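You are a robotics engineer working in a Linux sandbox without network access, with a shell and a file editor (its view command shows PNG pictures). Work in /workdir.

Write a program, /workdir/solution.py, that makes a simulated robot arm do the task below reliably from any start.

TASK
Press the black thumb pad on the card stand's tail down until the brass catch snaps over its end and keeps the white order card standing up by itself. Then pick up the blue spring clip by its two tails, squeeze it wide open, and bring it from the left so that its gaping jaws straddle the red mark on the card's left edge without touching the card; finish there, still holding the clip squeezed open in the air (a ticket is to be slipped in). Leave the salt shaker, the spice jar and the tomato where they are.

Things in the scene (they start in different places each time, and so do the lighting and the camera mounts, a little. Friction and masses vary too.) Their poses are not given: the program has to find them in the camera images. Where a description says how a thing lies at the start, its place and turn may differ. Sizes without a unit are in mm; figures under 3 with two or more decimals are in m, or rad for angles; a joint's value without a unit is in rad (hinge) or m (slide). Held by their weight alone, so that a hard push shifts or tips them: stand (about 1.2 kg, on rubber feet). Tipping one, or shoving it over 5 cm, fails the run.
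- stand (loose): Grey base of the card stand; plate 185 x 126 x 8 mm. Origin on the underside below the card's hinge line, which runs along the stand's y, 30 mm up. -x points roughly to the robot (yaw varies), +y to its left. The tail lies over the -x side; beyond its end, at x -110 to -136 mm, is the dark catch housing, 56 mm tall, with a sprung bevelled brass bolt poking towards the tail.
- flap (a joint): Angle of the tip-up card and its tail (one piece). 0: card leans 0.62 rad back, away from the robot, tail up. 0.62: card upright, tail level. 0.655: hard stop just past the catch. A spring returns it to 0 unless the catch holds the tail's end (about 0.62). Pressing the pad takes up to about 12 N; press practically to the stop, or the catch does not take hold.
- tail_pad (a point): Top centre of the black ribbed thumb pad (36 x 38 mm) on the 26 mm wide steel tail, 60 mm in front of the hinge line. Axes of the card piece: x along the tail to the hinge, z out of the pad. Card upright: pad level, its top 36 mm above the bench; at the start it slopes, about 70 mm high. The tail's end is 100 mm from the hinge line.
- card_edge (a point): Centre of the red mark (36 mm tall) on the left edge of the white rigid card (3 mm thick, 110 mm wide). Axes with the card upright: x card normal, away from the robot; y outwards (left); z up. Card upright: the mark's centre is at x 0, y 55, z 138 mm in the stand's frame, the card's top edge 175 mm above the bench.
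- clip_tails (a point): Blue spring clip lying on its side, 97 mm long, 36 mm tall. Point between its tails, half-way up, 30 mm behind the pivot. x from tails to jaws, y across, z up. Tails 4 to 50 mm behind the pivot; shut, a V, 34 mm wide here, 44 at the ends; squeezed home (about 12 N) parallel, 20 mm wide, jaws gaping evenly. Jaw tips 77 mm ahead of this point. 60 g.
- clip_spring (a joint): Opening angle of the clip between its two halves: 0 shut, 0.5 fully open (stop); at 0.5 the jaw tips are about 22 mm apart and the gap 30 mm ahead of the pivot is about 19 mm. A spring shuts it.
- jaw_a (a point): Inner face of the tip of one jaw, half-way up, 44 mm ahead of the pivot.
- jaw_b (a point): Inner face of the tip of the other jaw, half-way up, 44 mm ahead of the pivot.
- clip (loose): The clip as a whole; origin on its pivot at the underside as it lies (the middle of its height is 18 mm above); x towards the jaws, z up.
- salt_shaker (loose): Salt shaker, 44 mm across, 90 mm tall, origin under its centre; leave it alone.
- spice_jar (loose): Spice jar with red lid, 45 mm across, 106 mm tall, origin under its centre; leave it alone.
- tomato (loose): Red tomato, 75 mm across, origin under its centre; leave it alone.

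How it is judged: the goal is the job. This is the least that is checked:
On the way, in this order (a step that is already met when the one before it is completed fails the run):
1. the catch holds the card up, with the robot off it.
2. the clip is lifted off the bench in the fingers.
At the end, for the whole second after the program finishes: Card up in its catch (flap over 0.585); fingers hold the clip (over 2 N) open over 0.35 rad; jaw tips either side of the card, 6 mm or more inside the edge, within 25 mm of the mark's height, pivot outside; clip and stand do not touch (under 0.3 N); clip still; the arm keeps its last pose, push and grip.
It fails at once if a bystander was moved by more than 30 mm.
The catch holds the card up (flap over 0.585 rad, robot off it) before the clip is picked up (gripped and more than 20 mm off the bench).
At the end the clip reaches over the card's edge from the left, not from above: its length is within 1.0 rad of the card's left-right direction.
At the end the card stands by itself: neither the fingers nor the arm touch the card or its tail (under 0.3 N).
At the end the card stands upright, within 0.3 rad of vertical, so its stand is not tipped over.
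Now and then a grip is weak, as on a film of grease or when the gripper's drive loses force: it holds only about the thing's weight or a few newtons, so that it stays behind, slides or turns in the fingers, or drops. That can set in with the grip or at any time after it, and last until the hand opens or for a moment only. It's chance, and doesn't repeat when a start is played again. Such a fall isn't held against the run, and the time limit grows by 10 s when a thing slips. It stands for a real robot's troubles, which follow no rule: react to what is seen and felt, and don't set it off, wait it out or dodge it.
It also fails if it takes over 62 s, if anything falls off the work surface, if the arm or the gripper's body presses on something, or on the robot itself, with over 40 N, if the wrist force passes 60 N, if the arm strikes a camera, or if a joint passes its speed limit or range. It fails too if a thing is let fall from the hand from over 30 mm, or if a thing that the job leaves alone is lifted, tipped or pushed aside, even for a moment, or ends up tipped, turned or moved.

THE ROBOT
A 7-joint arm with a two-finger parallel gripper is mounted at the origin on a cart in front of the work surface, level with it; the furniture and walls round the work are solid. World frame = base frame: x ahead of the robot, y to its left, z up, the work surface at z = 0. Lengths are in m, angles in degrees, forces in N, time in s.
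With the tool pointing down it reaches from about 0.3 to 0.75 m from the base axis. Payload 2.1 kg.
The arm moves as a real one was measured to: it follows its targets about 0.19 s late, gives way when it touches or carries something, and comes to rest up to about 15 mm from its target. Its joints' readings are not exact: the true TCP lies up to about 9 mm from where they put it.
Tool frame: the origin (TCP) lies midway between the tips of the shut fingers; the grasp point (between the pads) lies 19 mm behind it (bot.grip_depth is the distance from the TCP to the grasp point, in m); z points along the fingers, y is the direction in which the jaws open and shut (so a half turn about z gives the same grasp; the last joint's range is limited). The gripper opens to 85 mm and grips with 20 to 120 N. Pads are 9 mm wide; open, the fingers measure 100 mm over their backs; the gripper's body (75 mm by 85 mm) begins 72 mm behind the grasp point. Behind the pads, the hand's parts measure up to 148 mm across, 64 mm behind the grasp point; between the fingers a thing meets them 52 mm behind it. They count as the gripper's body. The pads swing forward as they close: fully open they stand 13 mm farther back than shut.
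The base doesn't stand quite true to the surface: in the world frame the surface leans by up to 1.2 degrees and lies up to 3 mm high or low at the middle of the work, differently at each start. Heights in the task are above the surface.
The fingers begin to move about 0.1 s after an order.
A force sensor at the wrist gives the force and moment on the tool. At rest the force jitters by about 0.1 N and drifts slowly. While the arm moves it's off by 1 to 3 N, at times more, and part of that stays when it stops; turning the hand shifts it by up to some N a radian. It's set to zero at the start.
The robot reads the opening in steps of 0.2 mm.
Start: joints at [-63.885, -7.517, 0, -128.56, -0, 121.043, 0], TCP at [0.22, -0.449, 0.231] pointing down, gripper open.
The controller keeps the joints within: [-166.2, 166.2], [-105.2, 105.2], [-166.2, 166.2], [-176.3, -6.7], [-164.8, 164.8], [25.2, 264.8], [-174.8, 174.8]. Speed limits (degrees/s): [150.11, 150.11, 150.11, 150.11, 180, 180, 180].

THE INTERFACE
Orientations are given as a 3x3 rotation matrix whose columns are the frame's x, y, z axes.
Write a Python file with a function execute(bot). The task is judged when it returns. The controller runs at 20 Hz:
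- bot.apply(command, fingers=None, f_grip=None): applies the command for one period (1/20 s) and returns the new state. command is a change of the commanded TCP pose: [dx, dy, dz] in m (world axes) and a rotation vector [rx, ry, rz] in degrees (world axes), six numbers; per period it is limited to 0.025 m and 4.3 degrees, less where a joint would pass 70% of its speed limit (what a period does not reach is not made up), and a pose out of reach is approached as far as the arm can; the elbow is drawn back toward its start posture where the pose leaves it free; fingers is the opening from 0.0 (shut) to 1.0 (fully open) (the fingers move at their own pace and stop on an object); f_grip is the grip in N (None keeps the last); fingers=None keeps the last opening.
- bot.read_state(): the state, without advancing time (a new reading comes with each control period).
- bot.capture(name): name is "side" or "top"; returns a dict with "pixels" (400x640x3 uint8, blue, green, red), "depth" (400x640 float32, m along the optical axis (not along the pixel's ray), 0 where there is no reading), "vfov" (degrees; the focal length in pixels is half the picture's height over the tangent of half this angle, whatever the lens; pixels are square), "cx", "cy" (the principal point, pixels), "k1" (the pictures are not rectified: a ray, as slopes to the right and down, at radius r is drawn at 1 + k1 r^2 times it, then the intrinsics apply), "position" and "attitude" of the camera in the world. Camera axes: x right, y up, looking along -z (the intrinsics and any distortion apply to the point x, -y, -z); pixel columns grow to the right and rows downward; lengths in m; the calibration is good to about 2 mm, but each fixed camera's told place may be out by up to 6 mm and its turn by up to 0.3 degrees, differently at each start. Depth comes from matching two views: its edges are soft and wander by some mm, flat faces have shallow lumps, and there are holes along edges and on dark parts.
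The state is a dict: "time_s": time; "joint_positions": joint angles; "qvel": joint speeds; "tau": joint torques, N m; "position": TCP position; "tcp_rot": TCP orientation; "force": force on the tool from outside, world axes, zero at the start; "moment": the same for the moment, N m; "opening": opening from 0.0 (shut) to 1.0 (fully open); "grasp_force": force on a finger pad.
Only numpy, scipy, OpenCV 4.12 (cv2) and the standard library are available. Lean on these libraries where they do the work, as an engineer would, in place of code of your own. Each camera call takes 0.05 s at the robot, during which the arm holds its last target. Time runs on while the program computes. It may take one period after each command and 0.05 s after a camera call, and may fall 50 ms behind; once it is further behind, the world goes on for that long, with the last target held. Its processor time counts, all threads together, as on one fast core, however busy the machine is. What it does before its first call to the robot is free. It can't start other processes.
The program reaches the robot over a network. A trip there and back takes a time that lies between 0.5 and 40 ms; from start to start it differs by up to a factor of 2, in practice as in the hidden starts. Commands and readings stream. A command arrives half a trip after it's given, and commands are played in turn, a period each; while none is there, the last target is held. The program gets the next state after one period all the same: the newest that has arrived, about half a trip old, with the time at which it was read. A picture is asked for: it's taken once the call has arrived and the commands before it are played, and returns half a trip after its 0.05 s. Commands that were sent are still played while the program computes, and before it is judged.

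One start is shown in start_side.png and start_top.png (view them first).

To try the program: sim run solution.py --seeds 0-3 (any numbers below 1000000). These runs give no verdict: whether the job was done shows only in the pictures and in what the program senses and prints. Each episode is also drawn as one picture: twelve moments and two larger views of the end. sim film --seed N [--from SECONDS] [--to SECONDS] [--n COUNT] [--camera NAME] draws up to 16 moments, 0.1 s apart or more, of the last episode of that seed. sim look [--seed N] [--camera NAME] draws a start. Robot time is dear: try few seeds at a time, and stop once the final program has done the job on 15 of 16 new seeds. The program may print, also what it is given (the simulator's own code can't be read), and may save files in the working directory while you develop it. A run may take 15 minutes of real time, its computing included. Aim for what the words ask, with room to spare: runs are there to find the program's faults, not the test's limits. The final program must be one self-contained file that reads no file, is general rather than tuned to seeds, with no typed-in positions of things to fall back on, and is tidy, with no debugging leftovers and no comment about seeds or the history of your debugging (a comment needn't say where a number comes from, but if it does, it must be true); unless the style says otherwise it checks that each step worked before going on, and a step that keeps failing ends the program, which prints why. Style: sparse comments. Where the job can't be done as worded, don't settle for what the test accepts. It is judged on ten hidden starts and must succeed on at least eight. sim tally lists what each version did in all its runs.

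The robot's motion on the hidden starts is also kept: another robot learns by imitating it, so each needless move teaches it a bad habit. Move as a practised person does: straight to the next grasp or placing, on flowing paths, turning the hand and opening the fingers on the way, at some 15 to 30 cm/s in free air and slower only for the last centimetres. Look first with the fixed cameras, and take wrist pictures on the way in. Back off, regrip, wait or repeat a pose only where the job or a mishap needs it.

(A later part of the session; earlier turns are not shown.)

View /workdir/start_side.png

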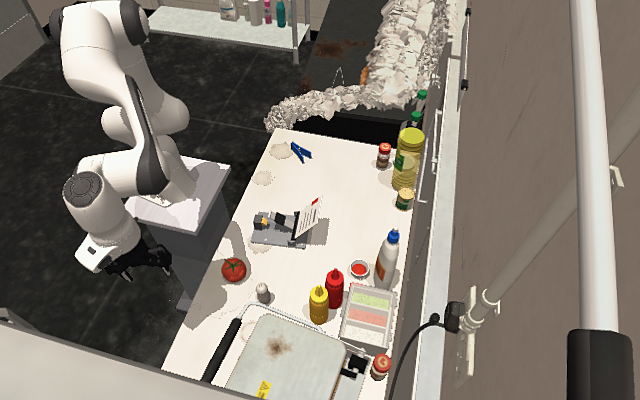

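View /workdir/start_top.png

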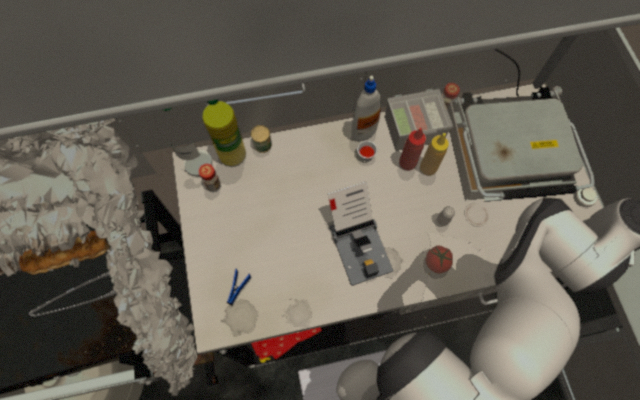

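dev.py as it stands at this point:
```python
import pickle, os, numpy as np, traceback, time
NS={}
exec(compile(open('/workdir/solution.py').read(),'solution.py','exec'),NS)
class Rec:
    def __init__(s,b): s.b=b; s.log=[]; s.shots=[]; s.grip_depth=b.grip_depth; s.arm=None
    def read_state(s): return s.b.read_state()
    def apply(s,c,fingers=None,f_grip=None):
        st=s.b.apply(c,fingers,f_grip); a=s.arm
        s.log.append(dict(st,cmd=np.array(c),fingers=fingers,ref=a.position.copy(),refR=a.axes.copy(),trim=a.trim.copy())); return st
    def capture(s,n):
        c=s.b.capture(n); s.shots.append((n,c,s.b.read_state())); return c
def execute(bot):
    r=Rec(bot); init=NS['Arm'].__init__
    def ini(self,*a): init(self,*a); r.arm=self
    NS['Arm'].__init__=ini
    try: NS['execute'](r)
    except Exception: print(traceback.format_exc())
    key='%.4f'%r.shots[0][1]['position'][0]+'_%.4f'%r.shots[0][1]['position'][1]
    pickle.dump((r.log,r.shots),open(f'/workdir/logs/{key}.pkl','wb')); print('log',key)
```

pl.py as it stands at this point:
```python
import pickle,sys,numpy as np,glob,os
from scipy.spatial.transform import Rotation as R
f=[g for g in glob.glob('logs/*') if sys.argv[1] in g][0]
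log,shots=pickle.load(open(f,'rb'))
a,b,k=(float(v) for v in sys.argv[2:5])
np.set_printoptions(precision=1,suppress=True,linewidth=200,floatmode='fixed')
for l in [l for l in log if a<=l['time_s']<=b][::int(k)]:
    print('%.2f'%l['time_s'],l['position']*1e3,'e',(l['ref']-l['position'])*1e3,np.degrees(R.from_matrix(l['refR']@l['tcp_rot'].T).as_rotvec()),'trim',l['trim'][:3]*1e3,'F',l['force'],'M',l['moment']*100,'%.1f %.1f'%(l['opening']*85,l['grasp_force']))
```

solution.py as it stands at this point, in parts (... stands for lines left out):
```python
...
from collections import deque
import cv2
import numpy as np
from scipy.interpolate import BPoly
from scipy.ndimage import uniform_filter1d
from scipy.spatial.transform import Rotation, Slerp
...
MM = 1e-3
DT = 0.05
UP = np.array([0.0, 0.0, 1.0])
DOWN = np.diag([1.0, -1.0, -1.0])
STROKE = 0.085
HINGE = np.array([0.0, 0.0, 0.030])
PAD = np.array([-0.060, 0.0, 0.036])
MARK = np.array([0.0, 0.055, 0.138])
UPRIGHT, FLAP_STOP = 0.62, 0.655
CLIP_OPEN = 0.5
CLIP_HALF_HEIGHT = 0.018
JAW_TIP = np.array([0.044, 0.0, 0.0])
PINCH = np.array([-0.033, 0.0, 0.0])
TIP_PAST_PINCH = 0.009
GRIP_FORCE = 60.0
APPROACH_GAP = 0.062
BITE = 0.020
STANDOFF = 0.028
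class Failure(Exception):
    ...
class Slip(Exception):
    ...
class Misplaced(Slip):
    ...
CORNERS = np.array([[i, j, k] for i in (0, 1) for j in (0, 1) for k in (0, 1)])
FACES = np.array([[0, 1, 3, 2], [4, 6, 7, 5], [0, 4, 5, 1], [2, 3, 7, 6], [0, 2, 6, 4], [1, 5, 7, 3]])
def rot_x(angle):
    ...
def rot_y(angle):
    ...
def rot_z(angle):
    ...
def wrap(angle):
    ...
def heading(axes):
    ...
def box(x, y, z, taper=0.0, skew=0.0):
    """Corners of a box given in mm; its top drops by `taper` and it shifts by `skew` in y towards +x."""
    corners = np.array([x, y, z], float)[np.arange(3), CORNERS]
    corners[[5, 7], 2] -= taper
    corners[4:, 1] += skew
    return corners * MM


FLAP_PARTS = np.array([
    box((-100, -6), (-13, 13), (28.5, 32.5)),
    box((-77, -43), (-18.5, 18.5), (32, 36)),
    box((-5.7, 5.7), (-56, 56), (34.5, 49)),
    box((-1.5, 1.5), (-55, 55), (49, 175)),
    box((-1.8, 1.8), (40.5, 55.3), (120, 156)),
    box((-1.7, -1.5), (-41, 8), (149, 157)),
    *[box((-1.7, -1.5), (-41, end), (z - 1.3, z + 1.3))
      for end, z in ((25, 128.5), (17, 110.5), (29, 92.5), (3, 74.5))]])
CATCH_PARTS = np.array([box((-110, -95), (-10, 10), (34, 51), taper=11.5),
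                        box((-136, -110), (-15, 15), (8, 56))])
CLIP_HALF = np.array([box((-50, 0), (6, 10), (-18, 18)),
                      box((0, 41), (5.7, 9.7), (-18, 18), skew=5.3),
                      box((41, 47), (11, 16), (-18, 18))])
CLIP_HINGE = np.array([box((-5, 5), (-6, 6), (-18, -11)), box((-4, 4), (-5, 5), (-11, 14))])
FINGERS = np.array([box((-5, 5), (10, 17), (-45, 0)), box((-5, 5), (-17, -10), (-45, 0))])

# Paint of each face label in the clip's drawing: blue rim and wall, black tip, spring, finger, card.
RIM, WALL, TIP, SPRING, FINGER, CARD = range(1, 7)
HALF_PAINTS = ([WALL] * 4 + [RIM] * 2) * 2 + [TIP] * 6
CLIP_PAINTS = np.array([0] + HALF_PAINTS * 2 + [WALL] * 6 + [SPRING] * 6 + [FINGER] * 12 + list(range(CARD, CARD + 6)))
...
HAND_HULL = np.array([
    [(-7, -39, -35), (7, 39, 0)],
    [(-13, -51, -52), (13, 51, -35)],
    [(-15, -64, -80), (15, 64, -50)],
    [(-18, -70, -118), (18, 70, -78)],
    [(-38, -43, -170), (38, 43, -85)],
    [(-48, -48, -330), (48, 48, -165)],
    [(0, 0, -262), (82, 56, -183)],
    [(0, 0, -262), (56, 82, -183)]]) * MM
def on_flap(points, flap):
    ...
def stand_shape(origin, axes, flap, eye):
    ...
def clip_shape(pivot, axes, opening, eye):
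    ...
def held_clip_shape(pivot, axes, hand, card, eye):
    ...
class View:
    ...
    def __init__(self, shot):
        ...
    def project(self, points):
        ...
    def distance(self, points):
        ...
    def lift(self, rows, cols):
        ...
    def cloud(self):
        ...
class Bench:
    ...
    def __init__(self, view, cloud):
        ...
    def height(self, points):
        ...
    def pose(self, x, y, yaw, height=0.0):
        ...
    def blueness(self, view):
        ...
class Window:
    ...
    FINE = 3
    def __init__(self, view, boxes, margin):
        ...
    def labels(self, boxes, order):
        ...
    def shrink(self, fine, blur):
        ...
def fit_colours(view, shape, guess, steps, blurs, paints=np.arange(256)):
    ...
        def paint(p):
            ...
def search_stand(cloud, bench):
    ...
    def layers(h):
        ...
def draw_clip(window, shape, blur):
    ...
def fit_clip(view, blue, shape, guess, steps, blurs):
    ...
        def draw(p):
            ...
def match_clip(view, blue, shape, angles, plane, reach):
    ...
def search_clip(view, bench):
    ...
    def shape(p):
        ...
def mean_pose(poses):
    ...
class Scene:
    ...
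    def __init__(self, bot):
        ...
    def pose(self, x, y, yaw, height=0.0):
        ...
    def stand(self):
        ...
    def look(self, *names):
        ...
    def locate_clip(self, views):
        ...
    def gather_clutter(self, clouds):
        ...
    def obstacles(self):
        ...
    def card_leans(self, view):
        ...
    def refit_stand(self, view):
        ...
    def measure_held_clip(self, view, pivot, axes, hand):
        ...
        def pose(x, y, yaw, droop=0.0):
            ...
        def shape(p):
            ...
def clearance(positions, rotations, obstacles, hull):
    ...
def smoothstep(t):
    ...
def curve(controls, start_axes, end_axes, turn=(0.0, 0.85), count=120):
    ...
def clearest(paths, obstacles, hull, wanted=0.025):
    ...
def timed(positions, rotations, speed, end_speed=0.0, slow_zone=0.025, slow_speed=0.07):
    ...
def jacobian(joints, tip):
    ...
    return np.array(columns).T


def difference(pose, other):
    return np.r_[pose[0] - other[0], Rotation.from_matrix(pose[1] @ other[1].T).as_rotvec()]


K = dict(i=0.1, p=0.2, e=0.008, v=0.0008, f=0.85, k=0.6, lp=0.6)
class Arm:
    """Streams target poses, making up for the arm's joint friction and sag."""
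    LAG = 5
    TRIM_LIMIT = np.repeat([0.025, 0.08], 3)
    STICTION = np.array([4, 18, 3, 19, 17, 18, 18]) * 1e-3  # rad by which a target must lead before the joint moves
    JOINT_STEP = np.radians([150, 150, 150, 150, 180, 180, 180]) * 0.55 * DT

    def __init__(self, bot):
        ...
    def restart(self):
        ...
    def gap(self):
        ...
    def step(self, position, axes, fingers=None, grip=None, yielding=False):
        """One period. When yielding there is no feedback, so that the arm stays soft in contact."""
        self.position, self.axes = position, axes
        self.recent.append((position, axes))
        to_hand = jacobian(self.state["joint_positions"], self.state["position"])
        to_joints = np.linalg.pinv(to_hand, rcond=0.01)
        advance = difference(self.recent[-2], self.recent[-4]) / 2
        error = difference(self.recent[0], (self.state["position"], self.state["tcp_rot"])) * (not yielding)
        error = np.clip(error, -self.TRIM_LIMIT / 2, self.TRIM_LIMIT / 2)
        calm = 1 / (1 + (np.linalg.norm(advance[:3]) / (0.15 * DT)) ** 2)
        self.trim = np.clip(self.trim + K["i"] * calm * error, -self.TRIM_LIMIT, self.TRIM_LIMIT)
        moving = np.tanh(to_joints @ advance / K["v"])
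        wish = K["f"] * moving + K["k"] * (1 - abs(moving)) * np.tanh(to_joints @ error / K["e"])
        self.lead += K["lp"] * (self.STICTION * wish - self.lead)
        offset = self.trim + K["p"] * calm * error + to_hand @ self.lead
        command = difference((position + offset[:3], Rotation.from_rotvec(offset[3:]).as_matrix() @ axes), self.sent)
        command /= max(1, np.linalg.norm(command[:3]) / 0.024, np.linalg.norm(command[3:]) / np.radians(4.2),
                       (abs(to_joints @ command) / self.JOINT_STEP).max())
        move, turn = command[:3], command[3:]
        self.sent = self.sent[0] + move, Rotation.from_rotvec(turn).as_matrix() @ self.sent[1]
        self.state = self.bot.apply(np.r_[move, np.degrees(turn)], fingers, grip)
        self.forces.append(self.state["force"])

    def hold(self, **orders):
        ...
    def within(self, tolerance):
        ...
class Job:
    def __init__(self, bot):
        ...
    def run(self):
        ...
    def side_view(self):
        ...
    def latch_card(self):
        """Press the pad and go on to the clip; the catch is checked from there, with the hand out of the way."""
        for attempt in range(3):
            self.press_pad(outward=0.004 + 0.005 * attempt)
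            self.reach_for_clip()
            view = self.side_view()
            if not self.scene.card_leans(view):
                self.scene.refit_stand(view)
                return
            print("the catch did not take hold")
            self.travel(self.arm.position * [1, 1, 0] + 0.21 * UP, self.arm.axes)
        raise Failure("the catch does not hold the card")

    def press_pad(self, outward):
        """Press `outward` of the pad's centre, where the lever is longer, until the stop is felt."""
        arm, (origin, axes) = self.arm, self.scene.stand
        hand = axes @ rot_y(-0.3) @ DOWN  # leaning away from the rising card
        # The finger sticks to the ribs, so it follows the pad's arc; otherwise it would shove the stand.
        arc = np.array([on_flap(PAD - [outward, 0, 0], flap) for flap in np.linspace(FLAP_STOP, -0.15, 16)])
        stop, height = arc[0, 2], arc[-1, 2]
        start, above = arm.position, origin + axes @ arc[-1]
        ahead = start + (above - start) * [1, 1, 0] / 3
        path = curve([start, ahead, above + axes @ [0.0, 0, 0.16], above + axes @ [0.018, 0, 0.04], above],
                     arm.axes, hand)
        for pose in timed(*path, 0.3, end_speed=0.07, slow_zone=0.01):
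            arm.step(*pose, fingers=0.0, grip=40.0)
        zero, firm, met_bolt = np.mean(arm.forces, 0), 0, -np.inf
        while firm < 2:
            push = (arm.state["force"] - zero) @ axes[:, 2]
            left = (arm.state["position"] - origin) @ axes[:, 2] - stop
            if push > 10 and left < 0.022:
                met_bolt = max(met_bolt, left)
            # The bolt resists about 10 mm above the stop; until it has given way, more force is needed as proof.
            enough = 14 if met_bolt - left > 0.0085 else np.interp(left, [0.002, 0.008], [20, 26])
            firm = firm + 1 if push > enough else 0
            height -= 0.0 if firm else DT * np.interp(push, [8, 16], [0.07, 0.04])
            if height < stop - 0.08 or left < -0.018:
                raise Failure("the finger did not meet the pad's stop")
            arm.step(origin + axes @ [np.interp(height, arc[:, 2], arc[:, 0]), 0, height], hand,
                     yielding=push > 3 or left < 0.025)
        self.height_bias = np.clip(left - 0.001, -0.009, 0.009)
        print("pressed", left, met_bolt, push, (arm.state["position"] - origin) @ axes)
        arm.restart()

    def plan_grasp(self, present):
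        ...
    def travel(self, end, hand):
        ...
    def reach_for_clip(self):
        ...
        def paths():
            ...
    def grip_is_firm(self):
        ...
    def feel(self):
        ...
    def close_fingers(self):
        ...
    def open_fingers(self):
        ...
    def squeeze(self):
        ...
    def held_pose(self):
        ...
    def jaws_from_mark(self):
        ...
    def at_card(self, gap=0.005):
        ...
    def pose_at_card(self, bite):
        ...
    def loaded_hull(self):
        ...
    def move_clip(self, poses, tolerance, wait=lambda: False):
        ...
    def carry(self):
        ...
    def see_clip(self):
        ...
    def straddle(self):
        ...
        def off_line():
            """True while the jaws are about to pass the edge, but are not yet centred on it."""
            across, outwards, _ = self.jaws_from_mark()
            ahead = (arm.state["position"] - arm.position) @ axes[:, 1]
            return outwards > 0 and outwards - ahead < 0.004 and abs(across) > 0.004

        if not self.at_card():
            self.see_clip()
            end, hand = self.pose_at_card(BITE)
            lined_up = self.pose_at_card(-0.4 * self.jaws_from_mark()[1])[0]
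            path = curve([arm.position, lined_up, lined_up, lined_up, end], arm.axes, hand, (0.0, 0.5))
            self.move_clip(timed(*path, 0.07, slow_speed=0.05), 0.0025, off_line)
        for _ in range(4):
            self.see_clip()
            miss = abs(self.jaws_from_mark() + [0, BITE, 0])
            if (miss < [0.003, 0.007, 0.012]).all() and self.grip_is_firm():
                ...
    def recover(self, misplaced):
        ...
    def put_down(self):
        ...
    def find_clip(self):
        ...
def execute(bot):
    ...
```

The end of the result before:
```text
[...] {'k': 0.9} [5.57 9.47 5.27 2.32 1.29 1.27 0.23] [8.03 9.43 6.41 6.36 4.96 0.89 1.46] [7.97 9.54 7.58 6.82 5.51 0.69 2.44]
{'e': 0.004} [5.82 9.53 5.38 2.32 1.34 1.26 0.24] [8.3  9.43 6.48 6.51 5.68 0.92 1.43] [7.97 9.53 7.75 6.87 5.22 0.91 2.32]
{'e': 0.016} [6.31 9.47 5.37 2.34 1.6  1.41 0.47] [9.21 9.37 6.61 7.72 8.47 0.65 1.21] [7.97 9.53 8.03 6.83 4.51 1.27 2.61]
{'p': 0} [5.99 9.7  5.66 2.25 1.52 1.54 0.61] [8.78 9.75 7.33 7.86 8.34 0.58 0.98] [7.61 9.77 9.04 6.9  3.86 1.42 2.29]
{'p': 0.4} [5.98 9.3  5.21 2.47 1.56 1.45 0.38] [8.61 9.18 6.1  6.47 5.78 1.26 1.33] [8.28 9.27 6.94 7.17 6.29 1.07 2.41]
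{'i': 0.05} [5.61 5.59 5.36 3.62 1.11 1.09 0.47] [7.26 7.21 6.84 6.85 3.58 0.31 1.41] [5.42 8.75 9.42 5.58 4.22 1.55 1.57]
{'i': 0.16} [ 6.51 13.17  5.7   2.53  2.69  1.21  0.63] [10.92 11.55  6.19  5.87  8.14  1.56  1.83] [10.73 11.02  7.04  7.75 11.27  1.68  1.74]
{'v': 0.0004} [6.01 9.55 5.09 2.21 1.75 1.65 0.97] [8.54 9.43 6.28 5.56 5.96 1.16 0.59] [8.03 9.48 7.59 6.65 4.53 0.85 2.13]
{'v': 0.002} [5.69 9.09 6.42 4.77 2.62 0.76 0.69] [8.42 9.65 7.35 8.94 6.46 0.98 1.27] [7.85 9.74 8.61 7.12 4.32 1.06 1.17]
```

```bash
cd /workdir; python3 - <<'E'
s=open('solution.py').read()
def rep(a,b):
    global s
    assert s.count(a)==1,a
    s=s.replace(a,b)
rep("K = dict(i=0.1, p=0.2, e=0.008, v=0.0008, f=0.85, k=0.6, lp=0.6)\n","")
for k,v in dict(i=0.08,p=0.3,e=0.008,v=0.0006,f=0.85,k=0.7,lp=0.6).items(): rep(f'K["{k}"]',str(v))
rep("calm = 1 / (1 + (np.linalg.norm(advance[:3]) / (0.15 * DT)) ** 2)","calm = 1 / (1 + (np.linalg.norm(position - self.recent[0][0]) / (0.08 * self.LAG * DT)) ** 2)")
rep("    JOINT_STEP","    SAG = np.array([0, -8, 0, -3, 0, -6, 0]) * 1e-3\n    JOINT_STEP")
rep("(self.STICTION * wish - self.lead)","(self.STICTION * wish + self.SAG - self.lead)")
rep("""box((0, 41), (5.7, 9.7), (-18, 18), skew=5.3),
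                      box((41, 47), (11, 16), (-18, 18))""","""box((0, 43), (5.7, 9.7), (-18, 18), skew=5.6),
                      box((43, 47), (11.3, 16), (-16.3, 16.3))""")
rep("""            arm.step(origin + axes @ [np.interp(height, arc[:, 2], arc[:, 0]), 0, height], hand,
                     yielding=push > 3 or left < 0.025)""","""            # Pushed straight down, the arm would also push forwards, so the target slants back.
            x = np.interp(height, arc[:, 2], arc[:, 0]) - 0.6 * max(stop - height, 0.0)
            arm.step(origin + axes @ [x, 0, height], hand, yielding=push > 3 or left < 0.035)""")
rep("[0.002, 0.008], [20, 26])","[0.002, 0.008], [20, limit])")
rep("self.press_pad(outward=0.004 + 0.005 * attempt)","self.press_pad(outward=0.005 + 0.004 * attempt, limit=28 + 3 * attempt)")
rep("def press_pad(self, outward)","def press_pad(self, outward, limit)")
rep("(miss < [0.003, 0.007, 0.012])","(miss < [0.0035, 0.007, 0.012])")
open('solution.py','w').write(s)
E
sim run dev.py --seeds 3,4,6,7 | cut -c1-200;  python3 pl.py 0.1063 2.4 13 2 | cut -c1-130
```

```text
seed 3: ran (13.87 s, 0.45 s of it while the program computed)
  peaks (forces smoothed over 0.04 s; joint_speed as a share of its limit): {'wrist_N': 37.63, 'joint_speed': 0.45}
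  printed:
    grasp 0.074913405 0.074913405 [0. 0.]
    pressed -1.1315221329070979e-05 0.014571466412187345 31.77654907386962 [-0.06752484 -0.00019216  0.03449894]
    refit [ 0.00080673 -0.00068085 -0.00620937]
    refit [ 0.00035813 -0.00023055 -0.00419735]
    held [-0.00343987  0.00239112 -0.0892346 ] 0.8938534703412516 [-0.00384112 -0.00040834 -0.0790213  -0.02856028] 0.8936453087965485
    miss [-0.01176555  0.03498295 -0.00100929]
    refit [-0.00037702  0.00156643  0.01074999]
    held [-7.29671814e-05 -2.59624317e-03  2.73869786e-02] 0.8415485782504886 [ 0.00081891 -0.02130074  0.00898938 -0.20048399] 0.8766745240865781
    miss [ 0.00281818 -0.02208737 -0.00052906]
    done: the card is latched and the open clip straddles the mark
    log 0.0638_0.1163
seed 4: ran (12.69 s, 0.43 s of it while the program computed)
  peaks (forces smoothed over 0.04 s; joint_speed as a share of its limit): {'wrist_N': 31.58, 'joint_speed': 0.44}
  printed:
    grasp 0.10929426 0.10929426 [0. 0.]
    pressed 0.0005774219383978957 0.016987195534634736 31.44834138037419 [-0.07078274  0.0004766   0.03538032]
    refit [ 0.00190967 -0.00157018  0.00040286]
    refit [ 0.00044323 -0.00030394 -0.00188258]
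    held [-0.00859441  0.00968198  0.01808908] 0.9422572503003226 [-0.00865536  0.00887585  0.01876724 -0.02125866] 0.9416507741882925
    miss [-0.00931898  0.04536751 -0.00076818]
    refit [ 0.00019746 -0.00059075  0.00112887]
    held [ 0.00307063 -0.00619126 -0.02549939] 0.8706875070065554 [ 0.00285618 -0.00958505  0.00092234 -0.07881993] 0.877494963972976
    miss [ 0.00216883 -0.01877605 -0.0004244 ]
    done: the card is latched and the open clip straddles the mark
    log 0.1063_0.1347
seed 6: ran (13.24 s, 0.42 s of it while the program computed)
  peaks (forces smoothed over 0.04 s; joint_speed as a share of its limit): {'wrist_N': 26.92, 'joint_speed': 0.38}
  printed:
    grasp 0.0 0.006726607 [-18.   0.]
    pressed -0.00012095515203186524 0.01271672404534955 26.464838684268678 [-0.06546051  0.00106564  0.03423908]
    refit [ 0.00032229 -0.00054979 -0.00163039]
    refit [ 0.00034403 -0.00054627 -0.00477475]
    held [-0.00070305  0.01476219  0.0449847 ] 0.8722448367868934 [ 0.00151272  0.0070393   0.02251279 -0.14105192] 0.8746877880803701
    miss [ 0.00240821  0.04437306 -0.00177445]
    refit [-0.00011843  0.00017774  0.00308337]
    held [ 0.00013419 -0.00037788 -0.04138213] 0.8821369029655783 [ 0.00170605 -0.00842295 -0.04060953 -0.16289416] 0.8987466466310126
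    miss [-0.00295315 -0.02000853 -0.00074024]
    done: the card is latched and the open clip straddles the mark
    log 0.0923_0.1069
seed 7: ran (12.78 s, 0.37 s of it while the program computed)
  peaks (forces smoothed over 0.04 s; joint_speed as a share of its limit): {'wrist_N': 35.51, 'joint_speed': 0.49}
  printed:
    grasp 0.0733318 0.0733318 [0. 0.]
    pressed 0.00011377409092039326 0.015182559434428894 34.192053715522306 [-0.07127839 -0.00148025  0.03466146]
    refit [ 0.00198645 -0.00064346 -0.00246589]
    refit [ 0.00040838 -0.00023574 -0.00170899]
    held [-0.00646775  0.00774104  0.15669374] 0.8263626117285967 [-0.00484372  0.00287757  0.1490953  -0.09417866] 0.8442703247639747
    miss [0.00322095 0.04201938 0.00012182]
    refit [ 5.31678777e-05 -7.05560895e-04 -6.43022318e-03]
    held [ 0.00102112 -0.00616296 -0.00964186] 0.8370408156209588 [ 0.00141101 -0.01369227 -0.01382062 -0.21122163] 0.8309650532501269
    miss [-0.00143968 -0.02129057  0.00016661]
    done: the card is latched and the open clip straddles the mark
    log 0.0778_0.1196
seed 3 drawn, picture: /workdir/pics/film_27_3.png
seed 4 drawn, picture: /workdir/pics/film_27_4.png
seed 6 drawn, picture: /workdir/pics/film_27_6.png
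seed 7 drawn, picture: /workdir/pics/film_27_7.png
4 run
2.41 [ 527.3 -142.0  171.2] e [ 27.7  20.5 -40.5] [0.6 0.3 0.5] trim [-1.0 -1.1  0.3] F [ 2.1 -1.2 -0.1] M [12.8 30.2  3.6] 0.0 0.
2.51 [ 540.3 -129.2  155.9] e [ 19.3  13.4 -42.5] [ 0.8  0.4 -0.2] trim [-0.9 -1.1  0.2] F [ 2.3 -2.0  0.6] M [14.5 29.5  3.0] 0.0
2.61 [ 549.4 -119.2  137.3] e [ 10.8   6.1 -38.3] [ 0.7  0.4 -0.4] trim [-0.8 -1.1 -0.0] F [ 2.9 -1.5  1.6] M [12.3 22.9  3.7] 0.0
2.71 [ 550.4 -111.8  114.3] e [  8.5  -0.3 -25.0] [ 0.2 -0.4 -0.5] trim [-0.5 -1.2 -0.2] F [ 3.0 -1.0 -0.9] M [12.6 32.9  5.1] 0.0
2.81 [ 548.2 -108.6   92.5] e [ 8.7 -2.9 -9.9] [-0.3 -1.2 -0.4] trim [ 0.1 -1.5 -0.1] F [ 1.7 -1.2 -0.9] M [10.8 34.6  4.3] 0.0 0.
2.91 [ 543.9 -108.3   77.3] e [ 8.9 -2.4 -0.6] [-0.6 -2.0 -0.3] trim [ 0.6 -1.7  0.1] F [-5.2  2.4  8.2] M [ 92.6 197.5  12.8] -0.
3.01 [ 539.9 -107.4   70.7] e [ 6.7 -2.1 -0.9] [-0.6 -2.2 -0.2] trim [ 1.1 -1.8  0.6] F [-1.1  0.4  4.1] M [33.0 99.7  4.1] -0.0 2
3.11 [ 538.6 -107.2   68.2] e [ 3.2 -1.3 -5.3] [-0.4 -1.6 -0.2] trim [ 2.0 -2.2  1.4] F [-1.5  0.7  5.2] M [56.4 99.8 10.7] -0.0 2
3.21 [ 537.2 -106.8   65.7] e [ 1.0 -0.9 -9.7] [-0.2 -1.1 -0.2] trim [ 2.0 -2.2  1.4] F [2.2 0.2 4.3] M [36.3 31.0  8.9] -0.0 1.8
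3.31 [ 535.2 -106.4   61.1] e [  0.4  -0.8 -12.1] [-0.2 -0.7 -0.2] trim [ 2.0 -2.2  1.4] F [ 3.0 -1.0  4.0] M [27.5 -4.3  9.2] -0.
3.41 [ 533.2 -106.0   54.8] e [  0.6  -0.9 -12.7] [-0.1 -0.4 -0.2] trim [ 2.0 -2.2  1.4] F [ 3.7 -0.7  3.5] M [ 18.7 -19.1   8.4] 
3.51 [ 532.6 -105.8   50.9] e [  0.3  -0.9 -15.5] [-0.1 -0.0 -0.2] trim [ 2.0 -2.2  1.4] F [-1.6  0.7 13.9] M [37.4 29.4 10.4] -0.
3.61 [ 532.4 -105.8   50.3] e [ -2.5  -0.4 -21.0] [ 0.1  0.4 -0.2] trim [ 2.0 -2.2  1.4] F [-1.3  1.1 14.3] M [33.7 23.0  8.6] -0.
3.71 [ 532.1 -105.7   49.3] e [ -5.8   0.3 -26.0] [ 0.3  0.8 -0.2] trim [ 2.0 -2.2  1.4] F [-1.2  0.7 16.5] M [25.4  4.3 11.0] -0.
3.81 [ 531.7 -105.6   47.8] e [ -8.5   0.8 -29.5] [ 0.4  1.3 -0.2] trim [ 2.0 -2.2  1.4] F [-0.8  0.0 17.3] M [ 23.0 -23.4   8.9] 
3.91 [ 529.5 -105.3   41.9] e [ -9.9   1.2 -29.6] [ 0.4  1.4 -0.2] trim [ 2.0 -2.2  1.4] F [ 3.5 -1.9  3.7] M [ -0.7 -52.7   5.7] 
4.01 [ 527.6 -105.2   34.5] e [-10.1   1.6 -25.7] [ 0.3  1.6 -0.2] trim [ 2.0 -2.2  1.4] F [-11.4   2.9  35.5] M [73.1 86.2 18.3] 
4.11 [ 527.3 -105.0   36.0] e [ 0.1 -0.0  1.2] [ 0.1  0.3 -0.0] trim [ 2.0 -2.2  1.4] F [-0.0 -0.7 18.6] M [-13.0 -87.2   4.0] -0.
4.21 [ 528.0 -105.2   37.1] e [-0.7  0.2  6.8] [ 0.1  0.6 -0.0] trim [ 2.0 -2.2  1.4] F [-3.6  0.5 10.9] M [ 44.1 107.0   9.0] -0.
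4.31 [ 528.0 -105.2   40.1] e [-0.6  2.3 17.4] [0.1 0.5 0.1] trim [ 1.9 -2.2  1.2] F [ 1.2 -0.5  2.4] M [33.2 23.2 10.7] -0.0 1.8
4.41 [ 526.9 -105.5   44.8] e [ 1.1 13.5 29.9] [-0.1  0.1  0.4] trim [ 1.9 -2.1  1.1] F [ 1.8 -2.1 -0.3] M [ 5.7 44.0  1.3] 0.0 0.
4.51 [ 526.6 -103.7   53.3] e [ 2.7 33.7 35.3] [-0.1 -0.2  0.7] trim [ 1.9 -2.1  1.1] F [ 2.6 -2.6 -1.1] M [-4.2 43.7 -3.8] 0.0 0.
4.61 [528.8 -93.3  66.8] e [ 1.9 49.3 30.7] [0.1 0.2 0.5] trim [ 1.9 -2.1  1.2] F [ 2.7 -3.0 -0.4] M [-9.4 38.6 -3.6] 5.9 0.0
4.71 [531.1 -71.3  81.0] e [ 1.1 53.9 22.2] [0.2 1.3 0.6] trim [ 1.9 -2.1  1.3] F [ 3.2 -3.0  0.1] M [-1.4 33.5 -2.3] 20.8 0.0
4.81 [532.6 -41.8  93.7] e [ 1.0 50.9 13.3] [0.4 2.7 0.8] trim [ 1.9 -2.1  1.4] F [ 1.9 -2.8  1.5] M [ 8.8 44.3  0.1] 35.7 0.0
4.91 [537.0 -12.4 106.6] e [-1.9 47.7  2.5] [0.6 4.4 1.0] trim [ 1.9 -2.1  1.4] F [ 2.0 -0.9  0.1] M [11.2 36.4  3.2] 50.6 0.0
5.01 [539.5  13.4 115.8] e [-3.1 47.9 -5.8] [0.9 5.6 1.7] trim [ 1.8 -2.2  1.3] F [ 1.7 -0.8  1.1] M [ 6.9 25.0  2.5] 61.9 0.0
5.11 [536.7  37.6 117.9] e [ 1.1 49.7 -8.1] [0.9 5.7 2.2] trim [ 1.7 -2.3  1.2] F [ 2.4 -1.0 -0.4] M [ 4.1 25.8  1.3] 61.9 0.0
5.21 [533.2  61.7 116.4] e [ 5.9 51.5 -8.1] [0.9 5.4 2.4] trim [ 1.7 -2.3  1.1] F [ 2.9 -1.8 -1.2] M [ 1.0 23.0  2.8] 61.9 0.0
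5.31 [531.9  86.4 114.2] e [ 8.7 53.0 -8.8] [0.8 5.0 2.3] trim [ 1.8 -2.3  1.0] F [ 2.3 -1.1  0.6] M [-0.9 16.8  2.5] 61.9 0.0
5.41 [532.4 111.8 112.0] e [  9.5  53.9 -11.4] [0.6 4.5 2.1] trim [ 1.9 -2.3  0.9] F [ 2.6 -1.7 -0.9] M [-1.0  9.1  1.6] 61.9 0.0
5.51 [534.0 137.6 109.2] e [  9.2  54.3 -16.0] [0.6 3.7 1.5] trim [ 1.9 -2.2  0.9] F [ 3.4 -0.8 -0.1] M [-2.6  2.0  2.7] 61.9 0.0
5.61 [535.7 164.2 104.6] e [  8.6  51.3 -22.3] [0.4 2.4 0.6] trim [ 2.0 -2.2  0.8] F [ 4.6 -1.4  0.7] M [-1.8 -2.7  5.1] 61.9 0.0
5.71 [537.5 191.2  97.3] e [  7.6  42.1 -28.9] [ 0.1  1.4 -0.0] trim [ 2.1 -2.2  0.8] F [ 3.8 -1.7  2.1] M [-0.3 -0.3  3.4] 61.9 0
5.81 [539.3 216.2  87.0] e [  6.1  27.3 -33.8] [-0.3  0.9 -0.3] trim [ 2.2 -2.2  0.7] F [ 4.0 -0.9  1.8] M [ 3.4 -4.0  3.3] 61.9 0
5.91 [540.3 235.1  74.1] e [  5.2  12.7 -33.7] [-0.4  0.6 -0.4] trim [ 2.4 -2.2  0.6] F [ 2.7 -0.7  0.0] M [12.0 -4.1  3.7] 61.9 0
6.01 [541.3 245.3  59.0] e [  4.1   4.1 -27.6] [-0.4  0.4 -0.3] trim [ 2.6 -2.3  0.3] F [ 3.2 -1.6 -0.1] M [ 8.2 -5.1  2.9] 61.9 0
6.11 [542.6 248.0  44.2] e [  2.7   1.9 -19.8] [-0.4  0.2 -0.1] trim [ 2.8 -2.4 -0.0] F [ 3.0 -0.7 -0.8] M [ 2.5 -6.8  2.5] 61.9 0
6.21 [543.9 247.1  31.9] e [  1.3   3.0 -14.5] [-0.3 -0.0  0.0] trim [ 3.0 -2.4 -0.3] F [ 3.8 -0.6 -0.7] M [-0.9 -8.5  4.1] 61.9 0
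6.31 [545.0 245.8  22.8] e [  0.1   4.4 -11.2] [-0.3 -0.1  0.2] trim [ 3.1 -2.1 -0.3] F [ 3.1 -2.2 -0.8] M [-4.3 -8.0  5.4] 61.9 0
6.41 [545.5 245.5  16.0] e [-0.5  4.7 -7.7] [-0.2 -0.1  0.2] trim [ 3.1 -1.6 -0.1] F [ 4.2 -1.7 -0.5] M [-5.4 -8.3  2.9] 61.9 0.0
6.51 [545.3 246.0  11.1] e [-0.3  4.1 -3.9] [-0.1 -0.1  0.1] trim [ 3.1 -1.0  0.1] F [ 3.4 -1.3 -0.8] M [-2.3 -6.9  3.7] 61.9 0.0
6.61 [544.7 247.0   8.0] e [ 0.4  3.2 -0.8] [ 0.1 -0.1 -0.1] trim [ 3.1 -0.4  0.1] F [ 3.2 -1.5 -0.1] M [-0.3 -7.2  1.9] 61.9 0.0
6.77 [543.8 248.1   6.5] e [1.3 2.0 0.6] [ 0.3 -0.1 -0.3] trim [ 3.2 -0.0  0.3] F [ 3.2 -1.4 -0.3] M [ 0.1 -6.1  4.0] 61.9 0.0
6.87 [545.0 248.5   7.3] e [ 0.1  1.6 -0.1] [ 0.3  0.0 -0.3] trim [3.4 0.3 0.4] F [ 3.2 -1.4 -0.3] M [ 1.0 -5.9  4.7] 48.7 0.0
6.97 [546.6 248.2   8.1] e [-1.6  2.0 -1.0] [ 0.2  0.2 -0.2] trim [3.4 0.4 0.4] F [ 3.0 -1.0  2.4] M [20.1 12.5  4.4] 33.8 4.4
7.07 [548.4 247.8   9.2] e [-3.3  2.4 -2.0] [ 0.2  0.3 -0.0] trim [3.4 0.4 0.4] F [ 3.1 -2.0  1.5] M [-3.8 -1.1  3.4] 19.1 15.6
7.17 [548.9 247.4   9.7] e [-3.9  2.8 -2.5] [0.3 0.4 0.0] trim [3.4 0.4 0.4] F [ 3.0 -1.3  1.2] M [15.8  6.9  0.4] 16.6 61.2
7.27 [548.8 247.4   9.5] e [-3.7  2.6  1.9] [0.4 0.4 0.1] trim [2.8 0.9 0.0] F [ 3.8 -2.2  3.8] M [-24.5  -9.2   6.9] 16.6 61.5
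7.37 [548.6 248.0   9.8] e [-2.8  0.8 11.5] [0.3 0.4 0.3] trim [ 2.4  1.2 -0.3] F [ 3.6 -1.7 -0.3] M [ -3.9 -11.1   4.2] 16.6 61.1
7.47 [546.9 248.7  11.0] e [ 1.6 -4.9 26.3] [0.2 0.0 0.5] trim [ 2.2  1.3 -0.4] F [ 3.2 -0.8 -1.4] M [ 1.2 -7.8  2.1] 16.6 61.0
7.57 [546.1 247.1  17.2] e [  8.3 -14.3  38.5] [ 0.2 -0.3  2.3] trim [ 2.1  1.3 -0.4] F [ 2.9 -1.1 -1.0] M [ 5.6 -6.0  2.9] 16.6 6
7.67 [548.6 241.4  30.6] e [ 12.5 -21.6  38.6] [ 0.5 -0.3  6.4] trim [ 2.1  1.4 -0.3] F [ 3.3  0.5 -1.4] M [3.8 0.8 2.8] 16.6 61.0
7.77 [557.9 232.8  51.1] e [  9.4 -25.0  27.7] [0.5 0.3 9.5] trim [ 2.1  1.4 -0.1] F [ 3.4 -2.5  0.4] M [ 4.6 -3.8  2.3] 16.6 61.0
7.87 [571.0 221.3  73.5] e [  2.1 -24.7  12.6] [ 0.4  1.3 11.1] trim [ 1.9  1.4 -0.0] F [ 5.9 -0.5  1.8] M [  4.9 -10.0   2.6] 16.
7.97 [581.2 207.2  90.9] e [ -2.7 -21.5   1.1] [ 0.4  1.9 12.1] trim [ 1.5  1.4 -0.3] F [ 4.6 -0.1  0.3] M [ 0.9 -9.9  3.3] 16.6 6
8.07 [587.4 192.9 101.0] e [ -3.7 -17.7  -3.8] [ 0.5  2.1 12.7] trim [ 1.0  1.4 -0.8] F [ 4.1 -2.9 -0.5] M [-1.8 -5.7  4.6] 16.6 6
8.17 [591.0 180.4 105.7] e [ -2.2 -15.7  -4.0] [ 0.6  1.9 13.4] trim [ 0.5  1.6 -1.3] F [ 4.4 -3.1  0.2] M [-2.6 -5.7  3.7] 16.6 6
8.27 [593.9 170.4 107.9] e [ -0.0 -16.3  -2.1] [ 0.4  1.6 13.8] trim [-0.1  1.9 -1.9] F [ 5.2 -0.6 -0.1] M [-1.5 -7.9  4.3] 16.6 6
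8.37 [597.2 160.5 110.2] e [  1.9 -17.4  -0.6] [ 0.3  1.4 13.9] trim [-0.5  2.1 -2.4] F [ 4.2  0.3 -0.7] M [-0.3 -7.1  6.8] 16.6 6
8.47 [600.5 150.0 112.8] e [  3.9 -18.4   0.4] [ 0.4  1.2 13.7] trim [-0.9  2.3 -2.7] F [ 4.3  1.1 -0.0] M [  1.5 -11.7   7.0] 16.
8.57 [601.8 138.3 114.0] e [  8.1 -19.1   2.5] [ 0.6  0.8 13.3] trim [-1.1  2.5 -3.0] F [ 4.3  0.2 -1.3] M [  1.5 -11.4   5.3] 16.
8.67 [602.9 126.0 113.5] e [ 12.6 -20.0   6.1] [ 0.7  0.3 12.5] trim [-1.2  2.7 -3.1] F [ 6.9  1.1 -0.6] M [  1.8 -10.1   8.7] 16.
8.77 [606.0 113.5 113.2] e [ 14.9 -20.8   9.2] [ 0.7 -0.1 10.9] trim [-1.1  2.9 -3.1] F [ 6.9  1.6 -1.4] M [  2.9 -12.7   6.7] 16.
8.87 [610.8 100.4 114.3] e [ 15.2 -21.3  10.6] [ 0.7 -0.3  8.6] trim [-1.0  3.1 -3.0] F [ 6.2  1.2 -0.9] M [  4.5 -14.7   6.6] 16.
8.97 [616.3  87.2 116.6] e [ 14.1 -21.6  10.2] [ 0.6 -0.4  5.7] trim [-0.8  3.3 -2.8] F [ 8.8  2.2 -0.9] M [  3.6 -14.3   6.8] 16.
9.07 [621.5  74.1 119.5] e [ 11.8 -19.9   8.6] [ 0.5 -0.4  2.8] trim [-0.6  3.5 -2.5] F [6.5 2.1 0.0] M [  2.2 -17.7   7.0] 16.6 6
9.17 [626.0  60.9 122.0] e [  8.6 -15.2   6.8] [ 0.4 -0.5  1.5] trim [-0.4  3.8 -2.3] F [6.2 1.2 0.9] M [ -0.0 -15.8   9.6] 16.6 6
9.27 [629.3  49.9 123.8] e [ 5.2 -9.2  5.2] [ 0.2 -0.4  1.1] trim [-0.1  4.1 -1.9] F [ 7.7  0.6 -1.0] M [ -6.3 -15.7   7.1] 16.6 6
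9.37 [633.1  42.2 126.7] e [ 1.2 -3.3  2.3] [-0.0 -0.1  0.8] trim [ 0.3  4.6 -1.5] F [ 7.0  1.0 -0.2] M [ -5.3 -14.8   7.4] 16.6 6
9.47 [635.1  38.6 128.4] e [-0.8  0.1  0.6] [-0.0  0.1  0.5] trim [ 0.4  5.1 -1.3] F [ 6.8  1.3 -0.3] M [ -2.5 -17.6   8.8] 16.6 6
9.57 [635.0  38.4 128.4] e [-0.8  0.3  0.7] [-0.0  0.1  0.2] trim [ 0.4  5.3 -1.2] F [ 6.4  1.3 -0.2] M [  1.0 -15.4   6.5] 16.6 6
9.80 [634.5  41.7 128.3] e [-0.0 -4.4  0.8] [ 0.0  0.0 -0.2] trim [ 0.3  5.3 -1.1] F [ 6.5  1.5 -0.5] M [  3.3 -13.7   6.7] 16.6 6
9.90 [634.5  41.6 128.2] e [ 1.0 -9.6  0.9] [ 0.1  0.0 -0.3] trim [ 0.2  4.8 -0.9] F [ 5.8  2.0 -0.7] M [  7.7 -13.6   7.4] 16.6 6
10.00 [634.6  38.3 128.0] e [  2.1 -12.9   1.1] [ 0.1  0.0 -0.4] trim [ 0.2  4.5 -0.8] F [ 6.3  1.7 -0.2] M [  6.5 -14.5   7.9] 16
10.10 [634.4  31.8 127.6] e [  3.4 -13.0   1.5] [ 0.0 -0.1 -0.3] trim [ 0.2  4.4 -0.7] F [ 5.8  2.1 -1.1] M [  2.9 -14.1   7.5] 16
10.20 [634.3  24.4 126.8] e [  4.2 -12.4   2.3] [-0.0 -0.3 -0.2] trim [ 0.3  4.5 -0.6] F [ 6.6  2.5 -0.2] M [  1.3 -12.8   6.5] 16
10.30 [635.0  17.4 126.4] e [  2.9 -12.2   2.8] [-0.0 -0.3 -0.0] trim [ 0.6  4.6 -0.3] F [ 6.5  1.7 -1.2] M [  2.5 -14.9   6.6] 16
10.40 [636.0  11.0 126.7] e [  0.7 -12.0   2.5] [-0.0 -0.3  0.1] trim [ 0.8  4.7 -0.1] F [ 6.3  2.5 -0.9] M [  1.1 -16.8   9.1] 16
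10.50 [636.4   4.9 127.2] e [ -0.8 -11.0   2.0] [-0.0 -0.2  0.1] trim [1.1 4.8 0.2] F [ 5.8  1.2 -1.3] M [ -0.0 -16.5   8.9] 16.6 
10.60 [636.6  -0.7 128.0] e [ -2.0 -10.2   1.3] [-0.0 -0.1  0.1] trim [1.2 4.8 0.4] F [ 6.5  1.1 -1.4] M [  1.7 -13.3   6.0] 16.6 
10.70 [636.9  -5.8 128.9] e [-3.3 -9.8  0.4] [-0.0 -0.1  0.1] trim [1.2 4.8 0.5] F [ 6.7  1.4 -0.8] M [  0.4 -13.6   8.6] 16.6 61.
10.80 [637.1 -10.6 129.7] e [-4.6 -9.7 -0.4] [0.0 0.0 0.0] trim [1.0 4.8 0.5] F [ 6.7  1.1 -0.9] M [  1.5 -15.4   7.8] 16.6 61.0
10.90 [637.1 -15.3 130.2] e [-5.4 -9.1 -0.8] [0.0 0.0 0.0] trim [0.6 4.7 0.4] F [ 6.0  1.7 -0.6] M [  2.3 -14.2   8.9] 16.6 61.0
11.00 [636.3 -19.8 130.2] e [-5.0 -6.4 -0.8] [0.0 0.0 0.0] trim [0.2 4.7 0.3] F [ 7.0  2.1 -0.6] M [ -0.5 -14.2   6.7] 16.6 61.0
11.10 [634.9 -23.7 129.9] e [-3.7 -2.7 -0.5] [ 0.0 -0.1  0.0] trim [-0.4  4.6  0.2] F [ 6.3  1.8 -0.8] M [ -1.9 -14.6   7.2] 16.6 
11.20 [633.4 -25.7 129.4] e [-2.2 -0.7 -0.0] [ 0.1 -0.2 -0.1] trim [-0.9  4.5  0.1] F [ 6.4  1.3 -1.0] M [ -1.3 -14.6   8.6] 16.6
```

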